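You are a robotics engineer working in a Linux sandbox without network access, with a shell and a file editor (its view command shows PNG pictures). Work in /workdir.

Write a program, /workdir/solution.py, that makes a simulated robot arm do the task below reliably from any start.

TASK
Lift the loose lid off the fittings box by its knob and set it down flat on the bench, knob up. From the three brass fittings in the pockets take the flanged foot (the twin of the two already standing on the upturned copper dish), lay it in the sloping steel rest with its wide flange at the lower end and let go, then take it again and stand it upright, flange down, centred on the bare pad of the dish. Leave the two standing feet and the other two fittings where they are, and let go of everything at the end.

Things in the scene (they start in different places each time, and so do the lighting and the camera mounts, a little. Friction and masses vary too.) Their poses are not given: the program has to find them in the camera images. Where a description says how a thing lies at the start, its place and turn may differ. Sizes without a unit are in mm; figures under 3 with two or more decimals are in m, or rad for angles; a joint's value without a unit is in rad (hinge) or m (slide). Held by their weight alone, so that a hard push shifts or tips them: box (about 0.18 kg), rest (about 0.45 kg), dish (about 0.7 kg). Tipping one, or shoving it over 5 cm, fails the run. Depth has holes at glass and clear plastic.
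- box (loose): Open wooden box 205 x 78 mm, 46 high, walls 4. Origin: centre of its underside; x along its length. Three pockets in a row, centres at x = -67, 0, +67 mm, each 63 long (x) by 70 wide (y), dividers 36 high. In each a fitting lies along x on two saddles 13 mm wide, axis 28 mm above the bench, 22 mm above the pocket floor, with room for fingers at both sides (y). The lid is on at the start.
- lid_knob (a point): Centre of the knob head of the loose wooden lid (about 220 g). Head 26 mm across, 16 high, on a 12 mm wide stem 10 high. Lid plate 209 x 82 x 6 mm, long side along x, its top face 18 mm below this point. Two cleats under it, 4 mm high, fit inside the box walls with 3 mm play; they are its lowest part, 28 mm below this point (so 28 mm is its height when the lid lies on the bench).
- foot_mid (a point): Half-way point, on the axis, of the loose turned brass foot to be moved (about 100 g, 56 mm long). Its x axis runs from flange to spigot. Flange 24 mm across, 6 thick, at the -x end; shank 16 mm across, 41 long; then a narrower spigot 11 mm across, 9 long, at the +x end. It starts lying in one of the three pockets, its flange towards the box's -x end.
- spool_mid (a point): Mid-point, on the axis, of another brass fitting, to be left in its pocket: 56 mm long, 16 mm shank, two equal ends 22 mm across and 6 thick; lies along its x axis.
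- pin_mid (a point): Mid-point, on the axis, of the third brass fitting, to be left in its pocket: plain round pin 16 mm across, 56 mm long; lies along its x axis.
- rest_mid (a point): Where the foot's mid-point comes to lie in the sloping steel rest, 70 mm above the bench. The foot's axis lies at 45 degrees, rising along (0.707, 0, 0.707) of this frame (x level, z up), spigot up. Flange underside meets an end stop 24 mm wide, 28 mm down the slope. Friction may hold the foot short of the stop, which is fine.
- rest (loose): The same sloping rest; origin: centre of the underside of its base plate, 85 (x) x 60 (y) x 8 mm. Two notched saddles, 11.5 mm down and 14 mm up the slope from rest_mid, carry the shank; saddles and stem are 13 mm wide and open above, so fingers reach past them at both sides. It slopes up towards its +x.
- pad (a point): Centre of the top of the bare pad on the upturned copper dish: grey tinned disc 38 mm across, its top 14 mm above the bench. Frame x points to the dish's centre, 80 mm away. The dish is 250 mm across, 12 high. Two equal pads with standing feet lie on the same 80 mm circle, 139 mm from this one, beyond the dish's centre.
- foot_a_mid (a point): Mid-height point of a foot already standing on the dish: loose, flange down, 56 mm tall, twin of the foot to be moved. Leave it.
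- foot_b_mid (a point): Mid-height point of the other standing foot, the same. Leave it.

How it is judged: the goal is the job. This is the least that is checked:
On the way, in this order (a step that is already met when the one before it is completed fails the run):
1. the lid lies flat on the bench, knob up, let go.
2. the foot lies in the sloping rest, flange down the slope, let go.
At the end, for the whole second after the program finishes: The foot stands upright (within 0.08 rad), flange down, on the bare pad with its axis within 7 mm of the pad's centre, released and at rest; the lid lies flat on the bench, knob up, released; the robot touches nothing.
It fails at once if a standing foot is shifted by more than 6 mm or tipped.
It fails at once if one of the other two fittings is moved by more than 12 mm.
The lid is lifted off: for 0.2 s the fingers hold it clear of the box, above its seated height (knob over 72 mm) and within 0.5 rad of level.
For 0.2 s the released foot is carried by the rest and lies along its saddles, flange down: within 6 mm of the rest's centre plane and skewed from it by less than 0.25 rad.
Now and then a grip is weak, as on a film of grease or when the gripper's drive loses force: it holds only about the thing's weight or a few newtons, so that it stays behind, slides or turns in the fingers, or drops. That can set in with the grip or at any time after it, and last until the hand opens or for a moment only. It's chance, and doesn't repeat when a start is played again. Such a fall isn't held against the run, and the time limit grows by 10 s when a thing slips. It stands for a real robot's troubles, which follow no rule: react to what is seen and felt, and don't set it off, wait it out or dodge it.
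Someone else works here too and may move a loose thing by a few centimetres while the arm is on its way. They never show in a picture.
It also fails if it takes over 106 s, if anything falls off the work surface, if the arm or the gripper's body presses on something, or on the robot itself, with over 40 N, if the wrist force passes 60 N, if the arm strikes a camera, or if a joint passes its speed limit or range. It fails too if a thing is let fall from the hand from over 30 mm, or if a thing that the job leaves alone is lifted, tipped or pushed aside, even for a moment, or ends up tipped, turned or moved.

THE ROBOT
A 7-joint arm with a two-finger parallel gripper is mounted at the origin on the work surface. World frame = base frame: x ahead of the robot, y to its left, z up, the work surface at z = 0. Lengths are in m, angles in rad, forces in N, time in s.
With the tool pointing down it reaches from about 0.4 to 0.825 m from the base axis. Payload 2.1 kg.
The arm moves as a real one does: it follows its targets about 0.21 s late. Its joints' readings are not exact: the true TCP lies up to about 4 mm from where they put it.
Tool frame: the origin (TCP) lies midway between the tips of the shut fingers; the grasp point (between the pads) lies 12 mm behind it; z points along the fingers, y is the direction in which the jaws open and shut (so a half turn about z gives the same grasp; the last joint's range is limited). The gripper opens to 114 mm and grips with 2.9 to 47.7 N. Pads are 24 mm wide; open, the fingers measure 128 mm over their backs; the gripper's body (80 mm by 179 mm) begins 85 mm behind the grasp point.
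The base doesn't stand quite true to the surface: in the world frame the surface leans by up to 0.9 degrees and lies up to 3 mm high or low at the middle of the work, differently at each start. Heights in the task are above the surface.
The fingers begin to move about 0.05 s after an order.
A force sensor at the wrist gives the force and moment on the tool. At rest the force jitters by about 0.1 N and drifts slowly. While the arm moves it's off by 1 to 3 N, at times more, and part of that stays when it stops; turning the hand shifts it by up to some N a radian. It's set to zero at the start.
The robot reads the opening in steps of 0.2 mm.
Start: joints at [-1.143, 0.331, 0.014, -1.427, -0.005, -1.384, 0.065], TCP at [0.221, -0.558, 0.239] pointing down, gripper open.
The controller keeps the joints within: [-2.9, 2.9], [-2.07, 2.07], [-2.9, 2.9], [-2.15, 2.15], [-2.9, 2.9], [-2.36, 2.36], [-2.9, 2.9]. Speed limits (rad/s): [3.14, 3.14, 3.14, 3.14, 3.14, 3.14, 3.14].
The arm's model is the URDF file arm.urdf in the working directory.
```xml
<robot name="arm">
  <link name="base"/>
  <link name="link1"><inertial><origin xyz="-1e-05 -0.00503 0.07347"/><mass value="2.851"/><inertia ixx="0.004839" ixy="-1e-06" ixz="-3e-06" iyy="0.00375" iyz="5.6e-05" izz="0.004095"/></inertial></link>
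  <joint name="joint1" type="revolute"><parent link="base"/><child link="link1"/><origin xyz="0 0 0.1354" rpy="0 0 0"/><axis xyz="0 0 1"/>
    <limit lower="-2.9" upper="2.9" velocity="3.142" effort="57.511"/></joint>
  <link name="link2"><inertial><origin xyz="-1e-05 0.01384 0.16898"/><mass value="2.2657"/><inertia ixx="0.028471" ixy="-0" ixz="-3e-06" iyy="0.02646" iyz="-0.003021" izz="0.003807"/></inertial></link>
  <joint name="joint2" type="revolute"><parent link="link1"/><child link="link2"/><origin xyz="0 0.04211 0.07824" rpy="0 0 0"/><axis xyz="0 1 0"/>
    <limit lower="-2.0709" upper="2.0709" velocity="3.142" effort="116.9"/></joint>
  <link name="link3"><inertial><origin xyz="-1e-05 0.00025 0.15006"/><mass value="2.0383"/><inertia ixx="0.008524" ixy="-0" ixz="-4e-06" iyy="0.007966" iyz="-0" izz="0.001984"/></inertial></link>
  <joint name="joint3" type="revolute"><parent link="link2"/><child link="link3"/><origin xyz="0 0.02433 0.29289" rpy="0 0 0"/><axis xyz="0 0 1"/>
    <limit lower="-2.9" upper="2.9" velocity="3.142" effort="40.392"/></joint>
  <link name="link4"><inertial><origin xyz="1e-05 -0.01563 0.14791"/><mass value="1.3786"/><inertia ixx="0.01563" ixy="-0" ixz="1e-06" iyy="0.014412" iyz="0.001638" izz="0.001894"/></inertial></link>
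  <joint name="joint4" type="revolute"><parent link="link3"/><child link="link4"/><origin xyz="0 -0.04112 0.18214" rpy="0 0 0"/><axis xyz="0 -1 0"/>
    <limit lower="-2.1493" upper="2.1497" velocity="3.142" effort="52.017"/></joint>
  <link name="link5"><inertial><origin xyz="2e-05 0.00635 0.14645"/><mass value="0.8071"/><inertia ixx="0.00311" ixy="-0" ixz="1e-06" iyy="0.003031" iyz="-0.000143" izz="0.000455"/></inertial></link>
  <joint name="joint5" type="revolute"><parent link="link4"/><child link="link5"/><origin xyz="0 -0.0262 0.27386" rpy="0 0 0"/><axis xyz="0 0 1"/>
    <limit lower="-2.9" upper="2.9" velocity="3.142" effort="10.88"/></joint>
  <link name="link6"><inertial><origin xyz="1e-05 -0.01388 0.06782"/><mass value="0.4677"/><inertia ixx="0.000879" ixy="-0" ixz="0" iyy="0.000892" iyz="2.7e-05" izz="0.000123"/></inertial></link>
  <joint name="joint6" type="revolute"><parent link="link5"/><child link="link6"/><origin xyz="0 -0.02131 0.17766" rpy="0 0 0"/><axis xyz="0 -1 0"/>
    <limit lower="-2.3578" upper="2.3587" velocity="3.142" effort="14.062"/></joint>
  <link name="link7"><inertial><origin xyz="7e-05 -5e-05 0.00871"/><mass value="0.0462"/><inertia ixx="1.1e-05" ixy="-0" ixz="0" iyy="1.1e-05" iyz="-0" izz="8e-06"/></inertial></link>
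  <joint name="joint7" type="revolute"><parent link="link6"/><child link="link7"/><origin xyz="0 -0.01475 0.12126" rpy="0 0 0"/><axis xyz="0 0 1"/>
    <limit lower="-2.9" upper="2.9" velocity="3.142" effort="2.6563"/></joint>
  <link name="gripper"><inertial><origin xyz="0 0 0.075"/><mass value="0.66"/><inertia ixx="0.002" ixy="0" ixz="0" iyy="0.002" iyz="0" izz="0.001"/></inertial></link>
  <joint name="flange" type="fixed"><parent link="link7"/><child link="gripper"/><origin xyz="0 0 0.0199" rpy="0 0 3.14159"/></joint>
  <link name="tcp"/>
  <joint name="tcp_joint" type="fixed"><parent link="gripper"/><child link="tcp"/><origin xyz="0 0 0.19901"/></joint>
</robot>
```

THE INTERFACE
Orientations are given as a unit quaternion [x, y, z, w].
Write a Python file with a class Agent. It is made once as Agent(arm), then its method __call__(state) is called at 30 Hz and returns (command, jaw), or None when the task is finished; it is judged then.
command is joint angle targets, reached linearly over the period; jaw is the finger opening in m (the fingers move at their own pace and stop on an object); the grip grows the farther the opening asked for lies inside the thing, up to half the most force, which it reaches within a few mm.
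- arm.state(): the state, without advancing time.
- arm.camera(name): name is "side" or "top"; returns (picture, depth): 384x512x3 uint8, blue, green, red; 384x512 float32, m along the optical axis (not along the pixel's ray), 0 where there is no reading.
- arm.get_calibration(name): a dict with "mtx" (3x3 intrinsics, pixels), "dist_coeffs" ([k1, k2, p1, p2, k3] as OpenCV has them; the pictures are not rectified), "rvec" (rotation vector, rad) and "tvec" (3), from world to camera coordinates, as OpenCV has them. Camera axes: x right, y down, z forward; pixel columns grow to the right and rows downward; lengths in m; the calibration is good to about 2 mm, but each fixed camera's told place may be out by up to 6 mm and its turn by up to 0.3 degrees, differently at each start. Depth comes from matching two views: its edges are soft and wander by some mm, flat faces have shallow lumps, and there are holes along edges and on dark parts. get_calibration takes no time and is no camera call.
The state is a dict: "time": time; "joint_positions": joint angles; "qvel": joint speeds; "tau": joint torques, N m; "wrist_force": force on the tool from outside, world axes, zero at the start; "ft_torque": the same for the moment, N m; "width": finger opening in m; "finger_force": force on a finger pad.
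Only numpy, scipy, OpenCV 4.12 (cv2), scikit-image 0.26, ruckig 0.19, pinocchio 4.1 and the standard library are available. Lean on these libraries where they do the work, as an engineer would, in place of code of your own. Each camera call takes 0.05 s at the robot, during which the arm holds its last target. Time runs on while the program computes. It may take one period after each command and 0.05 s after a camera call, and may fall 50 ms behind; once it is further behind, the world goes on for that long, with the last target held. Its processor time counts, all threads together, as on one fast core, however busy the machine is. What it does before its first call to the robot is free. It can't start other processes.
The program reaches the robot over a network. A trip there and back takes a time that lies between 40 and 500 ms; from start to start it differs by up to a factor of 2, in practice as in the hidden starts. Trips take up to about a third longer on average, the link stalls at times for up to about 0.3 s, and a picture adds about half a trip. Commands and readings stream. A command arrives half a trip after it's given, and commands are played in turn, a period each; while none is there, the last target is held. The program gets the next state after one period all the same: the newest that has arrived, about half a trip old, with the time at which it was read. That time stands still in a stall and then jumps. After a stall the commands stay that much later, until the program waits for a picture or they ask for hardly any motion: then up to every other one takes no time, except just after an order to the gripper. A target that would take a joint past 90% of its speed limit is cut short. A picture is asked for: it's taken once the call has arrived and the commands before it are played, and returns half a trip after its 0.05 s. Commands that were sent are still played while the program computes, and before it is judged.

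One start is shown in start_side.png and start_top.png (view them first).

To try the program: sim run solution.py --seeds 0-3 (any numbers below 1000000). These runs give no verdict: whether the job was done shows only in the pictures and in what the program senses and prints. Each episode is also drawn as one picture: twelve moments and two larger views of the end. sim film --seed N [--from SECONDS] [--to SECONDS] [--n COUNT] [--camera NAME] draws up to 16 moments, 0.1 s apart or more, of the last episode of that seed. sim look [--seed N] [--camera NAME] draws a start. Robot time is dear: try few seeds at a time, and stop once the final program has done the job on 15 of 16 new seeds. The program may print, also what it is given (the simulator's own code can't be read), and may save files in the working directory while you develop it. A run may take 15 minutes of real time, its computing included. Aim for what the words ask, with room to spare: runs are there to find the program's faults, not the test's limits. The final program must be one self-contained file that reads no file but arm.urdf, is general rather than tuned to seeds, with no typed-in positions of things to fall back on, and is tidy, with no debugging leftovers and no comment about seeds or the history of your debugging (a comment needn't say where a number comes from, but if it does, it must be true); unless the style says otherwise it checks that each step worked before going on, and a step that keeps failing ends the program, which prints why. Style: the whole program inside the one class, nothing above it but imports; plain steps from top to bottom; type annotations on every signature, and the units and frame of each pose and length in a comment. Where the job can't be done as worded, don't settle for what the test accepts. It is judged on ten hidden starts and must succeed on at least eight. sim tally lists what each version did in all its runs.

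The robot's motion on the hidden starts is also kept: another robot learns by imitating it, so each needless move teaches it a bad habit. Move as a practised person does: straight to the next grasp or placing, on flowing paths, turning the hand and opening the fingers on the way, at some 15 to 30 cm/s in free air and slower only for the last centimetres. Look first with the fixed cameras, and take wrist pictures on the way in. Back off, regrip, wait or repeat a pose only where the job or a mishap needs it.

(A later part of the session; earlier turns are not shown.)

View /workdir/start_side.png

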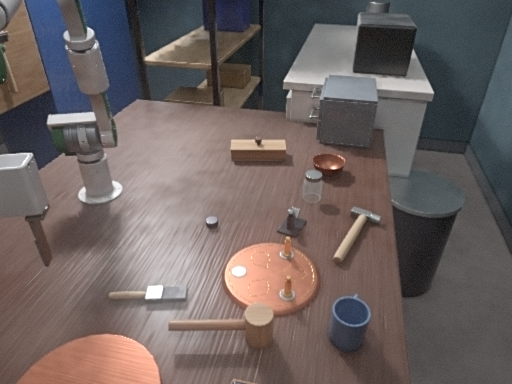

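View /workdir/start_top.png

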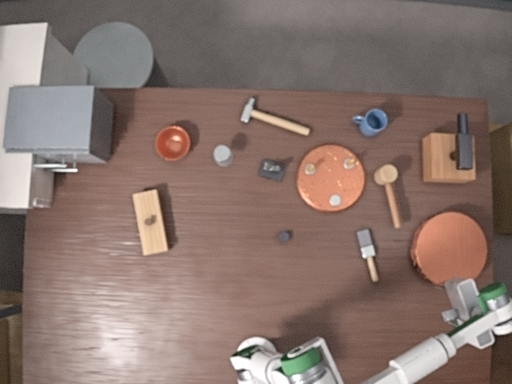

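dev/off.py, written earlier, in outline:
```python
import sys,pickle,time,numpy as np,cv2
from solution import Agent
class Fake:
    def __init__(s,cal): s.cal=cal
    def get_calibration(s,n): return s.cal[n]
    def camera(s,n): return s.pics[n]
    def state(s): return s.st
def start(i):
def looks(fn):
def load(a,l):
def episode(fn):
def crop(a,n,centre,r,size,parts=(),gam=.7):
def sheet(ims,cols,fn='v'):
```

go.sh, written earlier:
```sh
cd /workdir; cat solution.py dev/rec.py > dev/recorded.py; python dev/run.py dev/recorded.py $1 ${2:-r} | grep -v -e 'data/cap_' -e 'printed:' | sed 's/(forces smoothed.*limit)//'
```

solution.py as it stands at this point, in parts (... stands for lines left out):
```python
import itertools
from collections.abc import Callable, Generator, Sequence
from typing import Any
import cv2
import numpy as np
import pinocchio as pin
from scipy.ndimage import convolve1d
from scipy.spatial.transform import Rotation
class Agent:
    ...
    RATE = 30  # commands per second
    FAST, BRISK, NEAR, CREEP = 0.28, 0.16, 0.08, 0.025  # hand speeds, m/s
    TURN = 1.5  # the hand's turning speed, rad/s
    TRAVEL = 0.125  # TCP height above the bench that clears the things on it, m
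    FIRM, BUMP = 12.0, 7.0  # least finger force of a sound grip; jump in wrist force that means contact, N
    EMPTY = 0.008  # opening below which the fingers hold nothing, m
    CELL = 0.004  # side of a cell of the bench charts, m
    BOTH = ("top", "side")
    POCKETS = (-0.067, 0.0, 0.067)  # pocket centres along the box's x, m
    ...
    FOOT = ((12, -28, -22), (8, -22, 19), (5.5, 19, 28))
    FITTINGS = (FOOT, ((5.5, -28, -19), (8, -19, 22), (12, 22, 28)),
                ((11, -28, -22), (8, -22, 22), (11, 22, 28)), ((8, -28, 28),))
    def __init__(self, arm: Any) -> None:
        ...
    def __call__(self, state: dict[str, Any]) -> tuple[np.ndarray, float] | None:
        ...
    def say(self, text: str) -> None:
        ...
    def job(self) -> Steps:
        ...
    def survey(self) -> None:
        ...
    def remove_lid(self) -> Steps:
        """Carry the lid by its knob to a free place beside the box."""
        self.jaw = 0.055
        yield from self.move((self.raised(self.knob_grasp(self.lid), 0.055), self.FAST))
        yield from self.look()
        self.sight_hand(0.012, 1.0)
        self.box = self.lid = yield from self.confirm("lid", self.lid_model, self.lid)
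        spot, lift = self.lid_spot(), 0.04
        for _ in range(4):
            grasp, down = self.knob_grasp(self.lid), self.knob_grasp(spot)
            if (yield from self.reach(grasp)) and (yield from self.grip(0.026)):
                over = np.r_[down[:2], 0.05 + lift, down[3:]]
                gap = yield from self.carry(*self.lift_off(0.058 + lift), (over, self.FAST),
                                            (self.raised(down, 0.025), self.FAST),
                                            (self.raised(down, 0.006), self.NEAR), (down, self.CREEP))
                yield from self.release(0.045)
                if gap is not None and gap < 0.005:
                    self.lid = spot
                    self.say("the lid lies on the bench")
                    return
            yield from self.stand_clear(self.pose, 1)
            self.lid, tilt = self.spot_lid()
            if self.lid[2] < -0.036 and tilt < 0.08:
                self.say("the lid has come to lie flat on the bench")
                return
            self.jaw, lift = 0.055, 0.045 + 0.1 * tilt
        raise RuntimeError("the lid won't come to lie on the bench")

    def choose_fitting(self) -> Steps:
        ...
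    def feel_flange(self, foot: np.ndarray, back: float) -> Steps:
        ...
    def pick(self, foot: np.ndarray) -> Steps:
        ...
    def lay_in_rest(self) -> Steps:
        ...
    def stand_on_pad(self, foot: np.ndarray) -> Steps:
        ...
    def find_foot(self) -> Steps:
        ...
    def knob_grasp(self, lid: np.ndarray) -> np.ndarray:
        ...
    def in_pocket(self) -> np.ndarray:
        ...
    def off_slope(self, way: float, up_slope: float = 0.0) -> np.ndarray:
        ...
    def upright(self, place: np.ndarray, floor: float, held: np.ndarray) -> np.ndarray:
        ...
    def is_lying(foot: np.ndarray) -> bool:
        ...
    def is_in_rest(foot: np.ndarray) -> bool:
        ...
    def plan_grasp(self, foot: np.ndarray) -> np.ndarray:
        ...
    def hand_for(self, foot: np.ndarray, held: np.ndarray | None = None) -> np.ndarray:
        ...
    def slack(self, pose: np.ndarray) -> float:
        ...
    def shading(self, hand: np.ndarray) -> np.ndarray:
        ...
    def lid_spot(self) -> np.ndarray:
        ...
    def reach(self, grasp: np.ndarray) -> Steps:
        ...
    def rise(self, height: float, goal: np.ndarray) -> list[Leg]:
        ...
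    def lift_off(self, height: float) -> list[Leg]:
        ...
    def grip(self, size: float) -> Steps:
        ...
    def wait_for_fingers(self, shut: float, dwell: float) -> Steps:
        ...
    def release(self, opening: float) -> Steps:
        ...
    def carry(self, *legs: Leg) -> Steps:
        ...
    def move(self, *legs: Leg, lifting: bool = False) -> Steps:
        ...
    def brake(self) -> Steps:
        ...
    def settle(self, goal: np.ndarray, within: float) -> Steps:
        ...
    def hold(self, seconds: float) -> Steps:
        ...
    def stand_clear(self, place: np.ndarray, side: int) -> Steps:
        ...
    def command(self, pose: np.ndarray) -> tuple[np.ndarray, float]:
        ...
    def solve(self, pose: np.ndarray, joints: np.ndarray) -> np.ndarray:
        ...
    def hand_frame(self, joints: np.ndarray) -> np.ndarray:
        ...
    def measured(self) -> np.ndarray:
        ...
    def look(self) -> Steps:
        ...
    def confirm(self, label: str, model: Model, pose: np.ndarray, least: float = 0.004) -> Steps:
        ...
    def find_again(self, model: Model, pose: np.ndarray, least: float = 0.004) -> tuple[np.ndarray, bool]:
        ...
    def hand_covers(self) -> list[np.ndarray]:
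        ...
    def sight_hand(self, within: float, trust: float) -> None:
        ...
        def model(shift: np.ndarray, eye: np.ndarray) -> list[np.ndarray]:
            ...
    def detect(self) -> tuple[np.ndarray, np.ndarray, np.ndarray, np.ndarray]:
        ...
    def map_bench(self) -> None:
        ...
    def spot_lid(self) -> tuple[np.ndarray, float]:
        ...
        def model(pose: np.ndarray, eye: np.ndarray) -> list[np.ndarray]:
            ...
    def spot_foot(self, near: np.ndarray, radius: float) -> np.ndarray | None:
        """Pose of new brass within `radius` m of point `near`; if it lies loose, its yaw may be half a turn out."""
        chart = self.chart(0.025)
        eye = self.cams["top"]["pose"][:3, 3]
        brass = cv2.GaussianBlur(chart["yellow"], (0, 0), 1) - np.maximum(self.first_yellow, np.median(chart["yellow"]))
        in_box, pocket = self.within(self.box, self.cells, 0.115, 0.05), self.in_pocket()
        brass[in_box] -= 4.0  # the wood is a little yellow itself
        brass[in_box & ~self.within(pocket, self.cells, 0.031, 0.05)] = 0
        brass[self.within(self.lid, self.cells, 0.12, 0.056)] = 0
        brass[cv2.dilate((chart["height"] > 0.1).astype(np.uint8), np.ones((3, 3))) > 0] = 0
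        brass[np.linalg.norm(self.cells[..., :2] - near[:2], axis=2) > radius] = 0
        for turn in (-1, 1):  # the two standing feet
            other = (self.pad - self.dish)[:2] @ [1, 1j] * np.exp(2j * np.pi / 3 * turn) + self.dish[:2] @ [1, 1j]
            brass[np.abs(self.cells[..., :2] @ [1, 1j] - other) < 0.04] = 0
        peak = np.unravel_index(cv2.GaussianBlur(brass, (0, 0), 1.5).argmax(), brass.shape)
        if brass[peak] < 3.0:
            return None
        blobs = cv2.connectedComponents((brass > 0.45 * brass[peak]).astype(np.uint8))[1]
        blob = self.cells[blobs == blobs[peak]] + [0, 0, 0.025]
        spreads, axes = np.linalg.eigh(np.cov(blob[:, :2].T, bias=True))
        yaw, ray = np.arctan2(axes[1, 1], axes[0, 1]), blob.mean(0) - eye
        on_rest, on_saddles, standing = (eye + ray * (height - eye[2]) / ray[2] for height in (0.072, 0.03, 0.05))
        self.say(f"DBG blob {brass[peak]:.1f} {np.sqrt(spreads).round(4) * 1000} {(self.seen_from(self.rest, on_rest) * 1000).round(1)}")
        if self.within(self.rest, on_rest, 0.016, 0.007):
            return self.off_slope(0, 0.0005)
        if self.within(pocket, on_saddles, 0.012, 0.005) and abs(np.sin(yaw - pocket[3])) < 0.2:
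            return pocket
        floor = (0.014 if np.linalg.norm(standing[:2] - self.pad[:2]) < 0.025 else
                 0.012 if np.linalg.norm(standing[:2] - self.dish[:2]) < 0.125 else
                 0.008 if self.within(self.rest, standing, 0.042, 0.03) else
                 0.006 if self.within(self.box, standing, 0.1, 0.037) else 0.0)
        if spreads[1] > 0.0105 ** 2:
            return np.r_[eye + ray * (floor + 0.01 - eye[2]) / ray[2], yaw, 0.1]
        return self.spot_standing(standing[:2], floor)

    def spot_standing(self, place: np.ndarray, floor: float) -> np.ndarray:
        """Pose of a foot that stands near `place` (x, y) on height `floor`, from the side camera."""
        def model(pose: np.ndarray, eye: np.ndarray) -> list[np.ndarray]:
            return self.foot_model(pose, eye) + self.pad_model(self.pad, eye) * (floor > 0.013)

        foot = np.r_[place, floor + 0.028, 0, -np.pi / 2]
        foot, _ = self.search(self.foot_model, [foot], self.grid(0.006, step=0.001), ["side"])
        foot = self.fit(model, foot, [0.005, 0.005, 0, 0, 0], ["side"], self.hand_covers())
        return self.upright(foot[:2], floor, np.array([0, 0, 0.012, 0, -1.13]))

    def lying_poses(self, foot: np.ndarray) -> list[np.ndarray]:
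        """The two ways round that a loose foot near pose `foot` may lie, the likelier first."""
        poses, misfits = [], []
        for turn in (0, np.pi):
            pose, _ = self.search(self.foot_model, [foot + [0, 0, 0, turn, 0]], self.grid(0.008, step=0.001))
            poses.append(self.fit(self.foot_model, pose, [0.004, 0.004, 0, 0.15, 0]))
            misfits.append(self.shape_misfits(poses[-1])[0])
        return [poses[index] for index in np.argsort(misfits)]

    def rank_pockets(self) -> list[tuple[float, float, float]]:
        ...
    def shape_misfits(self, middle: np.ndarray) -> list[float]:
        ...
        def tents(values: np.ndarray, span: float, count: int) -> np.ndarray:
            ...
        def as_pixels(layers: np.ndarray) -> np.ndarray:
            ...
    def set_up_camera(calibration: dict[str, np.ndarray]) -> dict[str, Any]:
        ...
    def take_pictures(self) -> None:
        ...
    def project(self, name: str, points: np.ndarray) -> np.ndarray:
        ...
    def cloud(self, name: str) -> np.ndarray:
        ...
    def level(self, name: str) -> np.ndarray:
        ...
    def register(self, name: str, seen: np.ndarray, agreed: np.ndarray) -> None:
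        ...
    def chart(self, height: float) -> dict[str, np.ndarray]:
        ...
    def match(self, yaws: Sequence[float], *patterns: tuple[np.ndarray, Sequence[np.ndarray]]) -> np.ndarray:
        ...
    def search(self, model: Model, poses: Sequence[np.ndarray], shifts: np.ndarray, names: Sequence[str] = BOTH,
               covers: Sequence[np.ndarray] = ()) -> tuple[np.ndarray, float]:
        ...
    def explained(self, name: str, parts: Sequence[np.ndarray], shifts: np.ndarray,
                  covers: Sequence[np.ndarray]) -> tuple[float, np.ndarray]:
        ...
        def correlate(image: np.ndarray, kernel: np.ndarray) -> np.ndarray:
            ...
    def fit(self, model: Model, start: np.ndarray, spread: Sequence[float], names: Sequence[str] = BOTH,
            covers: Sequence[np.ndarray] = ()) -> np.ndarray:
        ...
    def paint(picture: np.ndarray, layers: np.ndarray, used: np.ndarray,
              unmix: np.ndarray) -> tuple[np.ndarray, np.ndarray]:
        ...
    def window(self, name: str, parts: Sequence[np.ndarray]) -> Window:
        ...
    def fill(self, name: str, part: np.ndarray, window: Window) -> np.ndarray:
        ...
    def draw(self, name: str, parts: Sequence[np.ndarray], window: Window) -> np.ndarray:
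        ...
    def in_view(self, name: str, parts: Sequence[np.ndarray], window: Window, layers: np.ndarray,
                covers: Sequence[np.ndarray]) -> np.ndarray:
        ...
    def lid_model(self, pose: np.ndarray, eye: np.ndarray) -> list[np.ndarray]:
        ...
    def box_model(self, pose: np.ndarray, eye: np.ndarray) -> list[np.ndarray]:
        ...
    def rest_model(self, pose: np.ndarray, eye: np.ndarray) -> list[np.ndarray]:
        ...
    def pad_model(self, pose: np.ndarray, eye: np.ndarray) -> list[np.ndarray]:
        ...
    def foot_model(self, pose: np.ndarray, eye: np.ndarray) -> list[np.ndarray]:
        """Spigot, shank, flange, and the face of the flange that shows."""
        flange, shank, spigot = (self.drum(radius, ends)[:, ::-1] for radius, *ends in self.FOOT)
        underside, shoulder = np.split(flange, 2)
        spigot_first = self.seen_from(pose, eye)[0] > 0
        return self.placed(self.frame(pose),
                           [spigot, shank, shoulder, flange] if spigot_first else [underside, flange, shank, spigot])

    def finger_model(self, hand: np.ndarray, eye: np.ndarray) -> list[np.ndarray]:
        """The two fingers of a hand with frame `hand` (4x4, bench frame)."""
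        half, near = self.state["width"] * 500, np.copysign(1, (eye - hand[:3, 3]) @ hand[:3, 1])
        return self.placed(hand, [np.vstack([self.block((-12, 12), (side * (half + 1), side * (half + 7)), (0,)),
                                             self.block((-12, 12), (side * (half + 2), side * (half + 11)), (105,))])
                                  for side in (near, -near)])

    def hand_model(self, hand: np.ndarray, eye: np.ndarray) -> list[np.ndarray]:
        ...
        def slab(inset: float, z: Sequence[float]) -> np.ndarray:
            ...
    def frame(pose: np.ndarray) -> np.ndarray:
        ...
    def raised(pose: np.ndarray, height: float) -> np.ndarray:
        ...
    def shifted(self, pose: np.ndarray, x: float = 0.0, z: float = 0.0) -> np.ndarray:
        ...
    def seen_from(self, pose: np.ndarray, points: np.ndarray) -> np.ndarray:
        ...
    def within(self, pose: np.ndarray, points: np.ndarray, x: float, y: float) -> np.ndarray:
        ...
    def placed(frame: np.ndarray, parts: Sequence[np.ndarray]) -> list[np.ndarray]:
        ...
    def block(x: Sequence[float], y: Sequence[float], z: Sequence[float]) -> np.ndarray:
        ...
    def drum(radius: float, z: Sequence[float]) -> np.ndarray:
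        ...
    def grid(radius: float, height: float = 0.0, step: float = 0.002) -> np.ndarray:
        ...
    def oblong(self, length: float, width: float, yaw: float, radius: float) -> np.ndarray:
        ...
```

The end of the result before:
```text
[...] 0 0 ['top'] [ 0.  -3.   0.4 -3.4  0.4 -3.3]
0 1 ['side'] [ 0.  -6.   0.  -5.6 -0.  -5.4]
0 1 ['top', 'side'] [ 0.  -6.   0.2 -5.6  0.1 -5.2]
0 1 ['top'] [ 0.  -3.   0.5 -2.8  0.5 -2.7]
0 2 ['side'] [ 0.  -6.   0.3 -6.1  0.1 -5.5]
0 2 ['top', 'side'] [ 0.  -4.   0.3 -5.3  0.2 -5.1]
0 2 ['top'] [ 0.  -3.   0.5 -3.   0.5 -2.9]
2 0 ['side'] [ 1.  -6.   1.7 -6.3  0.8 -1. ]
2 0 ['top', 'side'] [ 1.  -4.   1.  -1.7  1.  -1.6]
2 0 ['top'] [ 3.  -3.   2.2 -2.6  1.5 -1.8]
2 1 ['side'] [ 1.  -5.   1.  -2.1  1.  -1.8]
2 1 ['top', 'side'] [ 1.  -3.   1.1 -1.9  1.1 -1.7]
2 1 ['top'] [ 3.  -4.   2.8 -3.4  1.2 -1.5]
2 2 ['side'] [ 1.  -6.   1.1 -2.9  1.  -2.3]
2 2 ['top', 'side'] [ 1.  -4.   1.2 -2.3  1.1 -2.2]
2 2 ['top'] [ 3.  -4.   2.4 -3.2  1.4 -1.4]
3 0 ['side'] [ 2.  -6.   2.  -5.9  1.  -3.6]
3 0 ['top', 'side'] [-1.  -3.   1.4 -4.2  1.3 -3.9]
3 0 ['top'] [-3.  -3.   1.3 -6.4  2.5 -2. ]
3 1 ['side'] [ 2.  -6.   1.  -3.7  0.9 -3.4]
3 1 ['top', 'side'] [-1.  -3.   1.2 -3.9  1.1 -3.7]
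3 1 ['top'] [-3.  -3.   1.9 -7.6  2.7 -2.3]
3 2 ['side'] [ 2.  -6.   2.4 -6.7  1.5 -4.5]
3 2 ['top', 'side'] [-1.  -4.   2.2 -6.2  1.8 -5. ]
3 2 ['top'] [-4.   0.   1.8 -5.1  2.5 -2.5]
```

```bash
cd /workdir && export OMP_NUM_THREADS=1 && python - <<'E'
s=open('solution.py').read()
a=s.index('    def spot_standing'); b=s.index('    def lying_poses')
s=s[:a]+'''    def spot_standing(self, place: np.ndarray, floor: float) -> np.ndarray:
        """Pose of a foot that stands near `place` (x, y) on height `floor`."""
        def model(pose: np.ndarray, eye: np.ndarray) -> list[np.ndarray]:
            return self.foot_model(pose, eye) + self.pad_model(self.pad, eye) * (floor > 0.013)

        foot, covers = np.r_[place, floor + 0.028, 0, -np.pi / 2], self.hand_covers()
        foot, _ = self.search(self.foot_model, [foot], self.grid(0.006, step=0.001), covers=covers)
        foot = self.fit(model, foot, [0.005, 0.005, 0, 0, 0], covers=covers)
        return self.upright(foot[:2], floor, np.array([0, 0, 0.012, 0, -1.13]))

'''+s[b:]
a=s.index('        """Spigot, shank, flange, and the face'); b=s.index('    def finger_model')
s=s[:a]+'''        """Spigot, shank and flange, each with its end face if that shows."""
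        flange, shank, spigot = (self.drum(radius, ends)[:, ::-1] for radius, *ends in self.FOOT)
        underside, shoulder, neck, tip = *np.split(flange, 2), np.split(shank, 2)[1], np.split(spigot, 2)[1]
        spigot_first = self.seen_from(pose, eye)[0] > 0
        return self.placed(self.frame(pose), [tip, spigot, neck, shank, shoulder, flange] if spigot_first else
                           [underside, flange, shank, spigot])

'''+s[b:]
s=s.replace("self.lid[2] < -0.036 and tilt < 0.08","self.lid[2] < -0.036 and tilt < 0.16")
open('solution.py','w').write(s)
E
cat > dev/t3.py <<'E'
from off import *
ims=[]
for fn,k,p in(('b1',7,-.067),('b1',2,-.067),('b0',2,0),('b2',2,-.067),('b3',2,.067),('b0',7,0),('b2',7,-.067),('b3',7,.067),('a4',2,0),('a5',2,.067)):
    a,L,d=episode(fn); a.lid=a.lid_spot(); a.pocket,a.way=p,0; at(a,L,k); a.box=a.find_again(a.box_model,a.box)[0]
    ch=a.chart(.025); y=cv2.GaussianBlur(ch['yellow'],(0,0),1)-np.median(ch['yellow'])
    out=[]
    for q in a.POCKETS:
        P=a.shifted(a.box,q,.028); out.append((y[a.within(P,a.cells,.024,.006)].mean().round(1).item(),y[a.within(P,a.cells,.024,.025)&~a.within(P,a.cells,.024,.016)].mean().round(1).item(),ch['height'][a.within(P,a.cells,.024,.008)].mean().round(3).item()))
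    print(fn,k,p,out,np.round(a.shape_misfits(a.in_pocket()),2),a.spot_foot(a.box,.15))
    ims.append(crop(a,'top',a.box,40,400))
sheet(ims,5)
E
python dev/t3.py
```

View /workdir/pics/v.png

```text
b1 7 -0.067 [(6.699999809265137, 1.7999999523162842, 0.02500000037252903), (7.400000095367432, 2.0, 0.024000000208616257), (8.100000381469727, 1.7999999523162842, 0.028999999165534973)] [-4.17 -3.89 -4.02 -4.15] None
b1 2 -0.067 [(7.0, 1.600000023841858, 0.027000000700354576), (7.199999809265137, 1.7000000476837158, 0.027000000700354576), (8.199999809265137, 1.899999976158142, 0.02800000086426735)] [-3.97 -3.29 -3.49 -3.75] None
 11.0 s  DBG blob 5.7 [ 4.7 14.6] [-302.9 -222.5   72. ]
b0 2 0 [(13.199999809265137, 3.0, 0.017999999225139618), (10.100000381469727, 2.5999999046325684, 0.02500000037252903), (9.800000190734863, 2.4000000953674316, 0.020999999716877937)] [-3.32 -2.58 -2.99 -2.93] [ 0.432  0.287  0.028 -0.045  0.   ]
 10.6 s  DBG blob 4.7 [ 4.  12.1] [-358.  -165.2   72. ]
b2 2 -0.067 [(9.5, 3.4000000953674316, 0.02500000037252903), (8.699999809265137, 3.4000000953674316, 0.024000000208616257), (11.899999618530273, 4.199999809265137, 0.026000000536441803)] [-3.74 -2.9  -3.06 -3.45] [ 0.542  0.333  0.028 -0.141  0.   ]
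 10.0 s  DBG blob 12.4 [ 5.1 13. ] [-254.4    7.8   72. ]
b3 2 0.067 [(8.800000190734863, 2.799999952316284, 0.023000000044703484), (9.100000381469727, 2.9000000953674316, 0.023000000044703484), (13.899999618530273, 3.5, 0.023000000044703484)] [-3.17 -1.66 -2.15 -2.66] [0.476 0.305 0.028 0.021 0.   ]
b0 7 0 [(18.299999237060547, 4.5, 0.019999999552965164), (2.9000000953674316, 2.200000047683716, 0.008999999612569809), (16.299999237060547, 3.9000000953674316, 0.01899999938905239)] [-1.92 -1.94 -1.91 -1.95] None
b2 7 -0.067 [(4.699999809265137, 3.799999952316284, 0.008999999612569809), (17.100000381469727, 4.599999904632568, 0.024000000208616257), (15.0, 4.599999904632568, 0.026000000536441803)] [-1.97 -1.99 -1.97 -2.  ] None
b3 7 0.067 [(15.300000190734863, 3.9000000953674316, 0.024000000208616257), (14.399999618530273, 4.0, 0.02500000037252903), (3.799999952316284, 2.799999952316284, 0.007000000216066837)] [-1.51 -1.54 -1.51 -1.52] None
 11.6 s  DBG blob 10.6 [ 4.6 11.6] [-396.8   -7.8   72. ]
a4 2 0 [(15.699999809265137, 3.799999952316284, 0.02500000037252903), (12.899999618530273, 3.5, 0.026000000536441803), (14.5, 4.0, 0.020999999716877937)] [-3.61 -2.75 -3.02 -3.38] [ 0.54   0.384  0.028 -0.152  0.   ]
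 11.5 s  DBG blob 5.9 [ 4.6 13.6] [-228.9 -160.7   72. ]
a5 2 0.067 [(8.600000381469727, 2.0999999046325684, 0.023000000044703484), (9.800000190734863, 2.200000047683716, 0.024000000208616257), (10.0, 2.700000047683716, 0.02199999988079071)] [-4.28 -3.26 -3.64 -3.81] [ 0.515  0.286  0.028 -0.042  0.   ]
```

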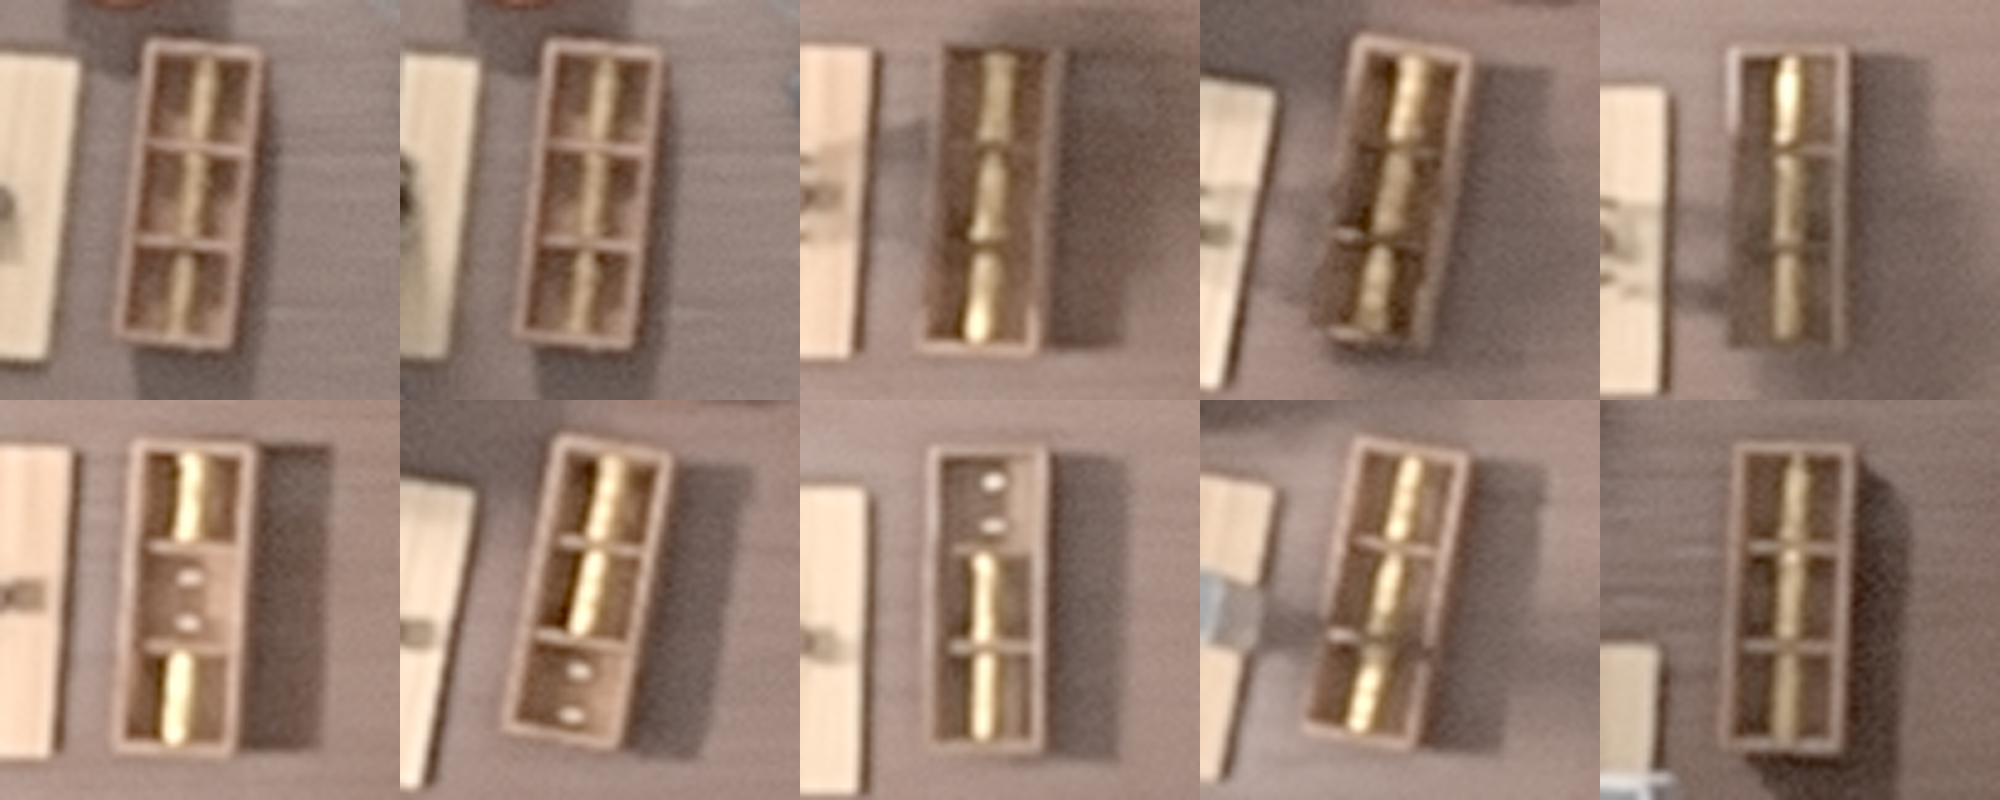

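```bash
cd /workdir && export OMP_NUM_THREADS=1 && python - <<'E'
s=open('solution.py').read()
s=s.replace("brass[in_box] -= 4.0  # the wood","brass[in_box] -= np.median(brass[in_box])  # the wood")
open('solution.py','w').write(s)
E
python dev/t3.py | grep -v DBG | cut -c1-12,200-; bash dev/go.sh 20-23 c
```

```text
b1 7 -0.067 -4.02 -4.15] [ 0.509  0.275  0.028 -0.107  0.   ]
b1 2 -0.067 3.49 -3.75] [ 0.509  0.275  0.028 -0.107  0.   ]
b0 2 0 [(13.99 -2.93] [ 0.432  0.287  0.028 -0.045  0.   ]
b2 2 -0.067  -3.06 -3.45] [ 0.542  0.333  0.028 -0.141  0.   ]
b3 2 0.067 [-2.15 -2.66] [0.476 0.305 0.028 0.021 0.   ]
b0 7 0 [(18.91 -1.95] None
b2 7 -0.067  -1.97 -2.  ] None
b3 7 0.067 [-1.51 -1.52] None
a4 2 0 [(15.28 -0.152  0.   ]
a5 2 0.067 [3.64 -3.81] [ 0.515  0.286  0.028 -0.042  0.   ]
seed 20: ran (35.02 s, 1.72 s of it while the program computed)
  peaks : {'wrist_N': 3.19, 'joint_speed': 0.67}; upsets: ['rest was moved 26 mm at 2.6 s']
      4.9 s  DBG hand [-0.3 -5.8  5.4] 0.51
      9.7 s  the lid lies on the bench
     10.4 s  DBG hand [ 1.1  0.6 -1.1] 0.51
     10.4 s  DBG pockets [(-12.29, 0.067, 0), (-11.37, -0.067, 0), (-11.29, 0.0, 0)]
     12.8 s  the foot is in the pocket at +67 mm (seen)
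     17.3 s  DBG hand [ 0.9  1.6 -1.3] 0.69
     17.3 s  the rest has moved by 27 mm
     19.8 s  DBG hand [ 0.  -0.9 -0.5] 0.72
     19.8 s  DBG blob 7.0 [ 6.3 11.1] [-8.  -0.8 72. ]
     19.8 s  the foot lies in the rest
     24.4 s  DBG hand [-0.2  1.3  0.9] 0.58
     27.8 s  looking for the foot
     33.4 s  DBG blob 4.0 [4.  5.5] [162.1 126.6  72. ]
     33.4 s  the foot stands 3.7 mm from the pad's centre
seed 21: ran (2.18 s, 0.31 s of it while the program computed)
  peaks : {'wrist_N': 0.31, 'joint_speed': 0.01}
      0.5 s  giving up: the top camera doesn't show the pad
seed 22: ran (30.74 s, 1.32 s of it while the program computed)
  peaks : {'wrist_N': 3.12, 'joint_speed': 0.56}
      5.6 s  DBG hand [-1.8 -1.7  7.1] 0.54
     10.1 s  the lid lies on the bench
     10.9 s  DBG hand [0.2 0.4 0.4] 0.45
     10.9 s  DBG pockets [(-11.62, -0.067, 0), (-10.46, 0.067, 0), (-10.37, 0.0, 3)]
     13.3 s  the foot is in the pocket at -67 mm (seen)
     18.2 s  DBG hand [-0.9 -0.1 -0. ] 0.68
     20.9 s  DBG hand [ 0.8 -0.7 -0.2] 0.72
     20.9 s  DBG blob 10.8 [ 5.9 12.1] [-6.9 -2.  72. ]
     20.9 s  the foot lies in the rest
     26.0 s  DBG hand [ 2.2  1.5 -3.2] 0.47
     29.3 s  DBG blob 9.6 [5.7 7. ] [304.5 -24.8  72. ]
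     29.3 s  the foot stands 0.3 mm from the pad's centre
seed 23: ran (31.43 s, 1.32 s of it while the program computed)
  peaks : {'wrist_N': 3.29, 'joint_speed': 0.6}; upsets: ['rest was moved 27 mm at 2.9 s']
      5.3 s  DBG hand [-1.8 -4.   3.7] 0.54
     10.0 s  the lid lies on the bench
     10.8 s  DBG hand [-0.1 -0.3  1. ] 0.54
     10.8 s  DBG pockets [(-11.89, 0.0, 0), (-11.25, 0.0, 3), (-11.16, -0.067, 0)]
     13.5 s  the foot is in the pocket at +0 mm (seen)
     18.4 s  DBG hand [-1.3  0.7 -1.3] 0.52
     18.4 s  the rest has moved by 26 mm
     21.3 s  DBG hand [ 0.  -0.4  0.5] 0.52
     21.3 s  DBG blob 5.1 [ 5.5 12.1] [-7.  -2.6 72. ]
     21.3 s  the foot lies in the rest
     26.4 s  DBG hand [ 0.6  0.2 -0.9] 0.49
     29.9 s  DBG blob 5.5 [4.9 6.5] [207.6 167.9  72. ]
     29.9 s  the foot stands 2.0 mm from the pad's centre
seed 20 drawn, picture: /workdir/pics/film_35_20.png
seed 22 drawn, picture: /workdir/pics/film_35_22.png
seed 23 drawn, picture: /workdir/pics/film_35_23.png
4 run
```

View /workdir/pics/film_35_20.png

```bash
cd /workdir && export OMP_NUM_THREADS=1 && cat > dev/t3.py <<'E'
from off import *
d,L=looks('c21'); a=Agent(Fake(d['cal'])); L[0]['st']=d['calls'][0][1]; load(a,L[0])
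for n in a.BOTH: a.level(n)
r=a.detect(); print(r)
ims=[]
for n in a.BOTH:
    ims.append(crop(a,n,r[3],80,700,a.pad_model(r[2],0)))
a,L,d=episode('c20')
for k in (-2,-1):
    at(a,L,k); ims+=[crop(a,n,a.pad,50,700) for n in a.BOTH]
sheet(ims,2)
E
python dev/t3.py
```

View /workdir/pics/v.png

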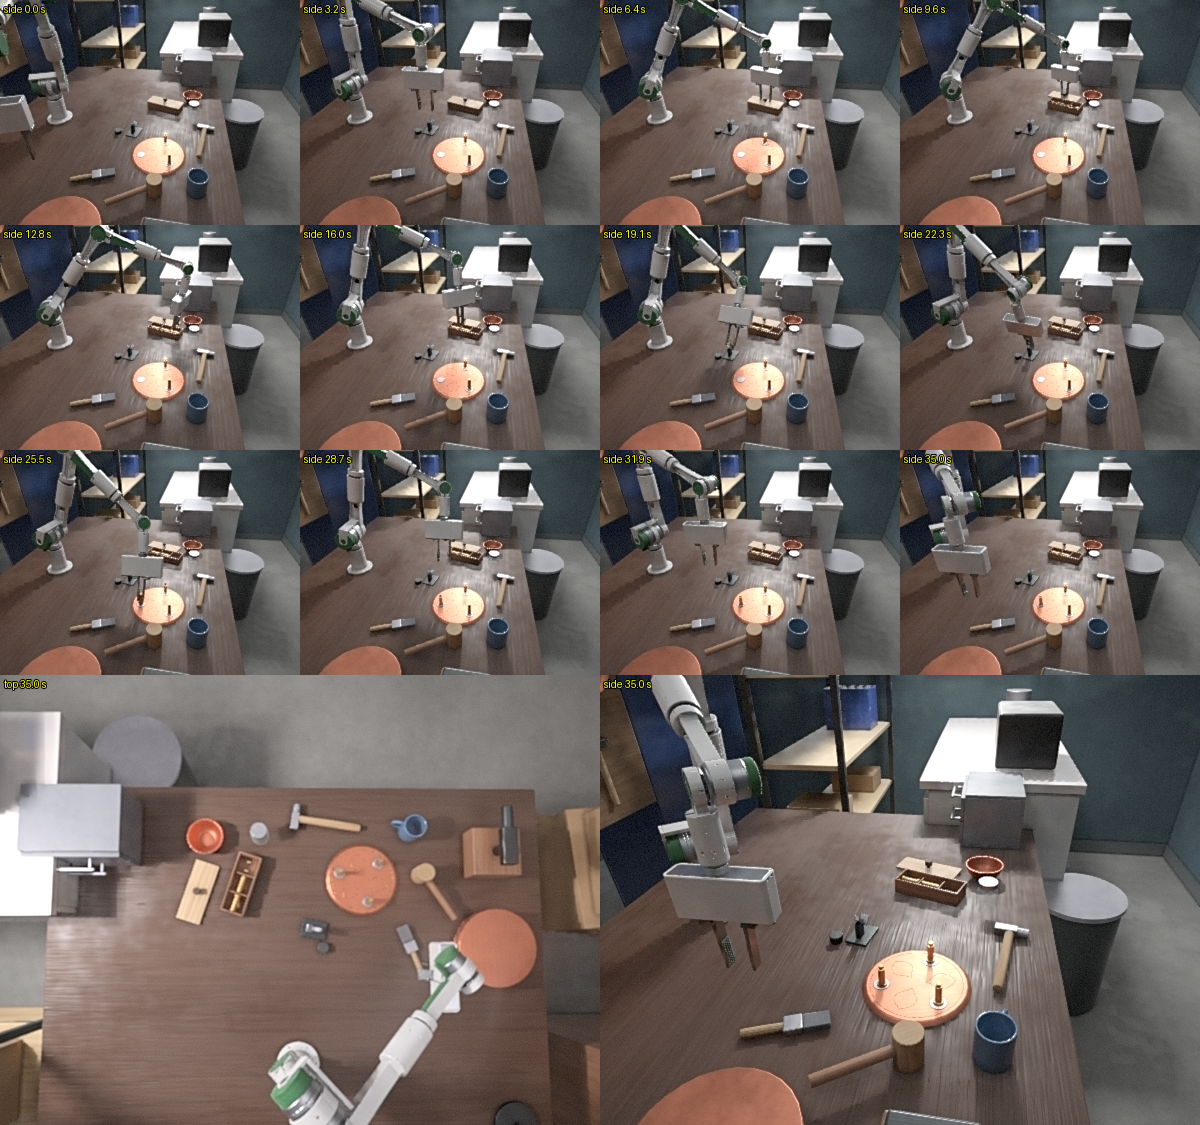

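```text
(array([ 0.552,  0.28 ,  0.   , -0.175,  0.   ]), array([ 0.6  ,  0.04 ,  0.   , -1.222,  0.   ]), array([ 0.4  , -0.748,  0.   ,  0.   ,  0.   ]), array([ 0.396, -0.66 ,  0.   ,  0.   ,  0.   ]))
```

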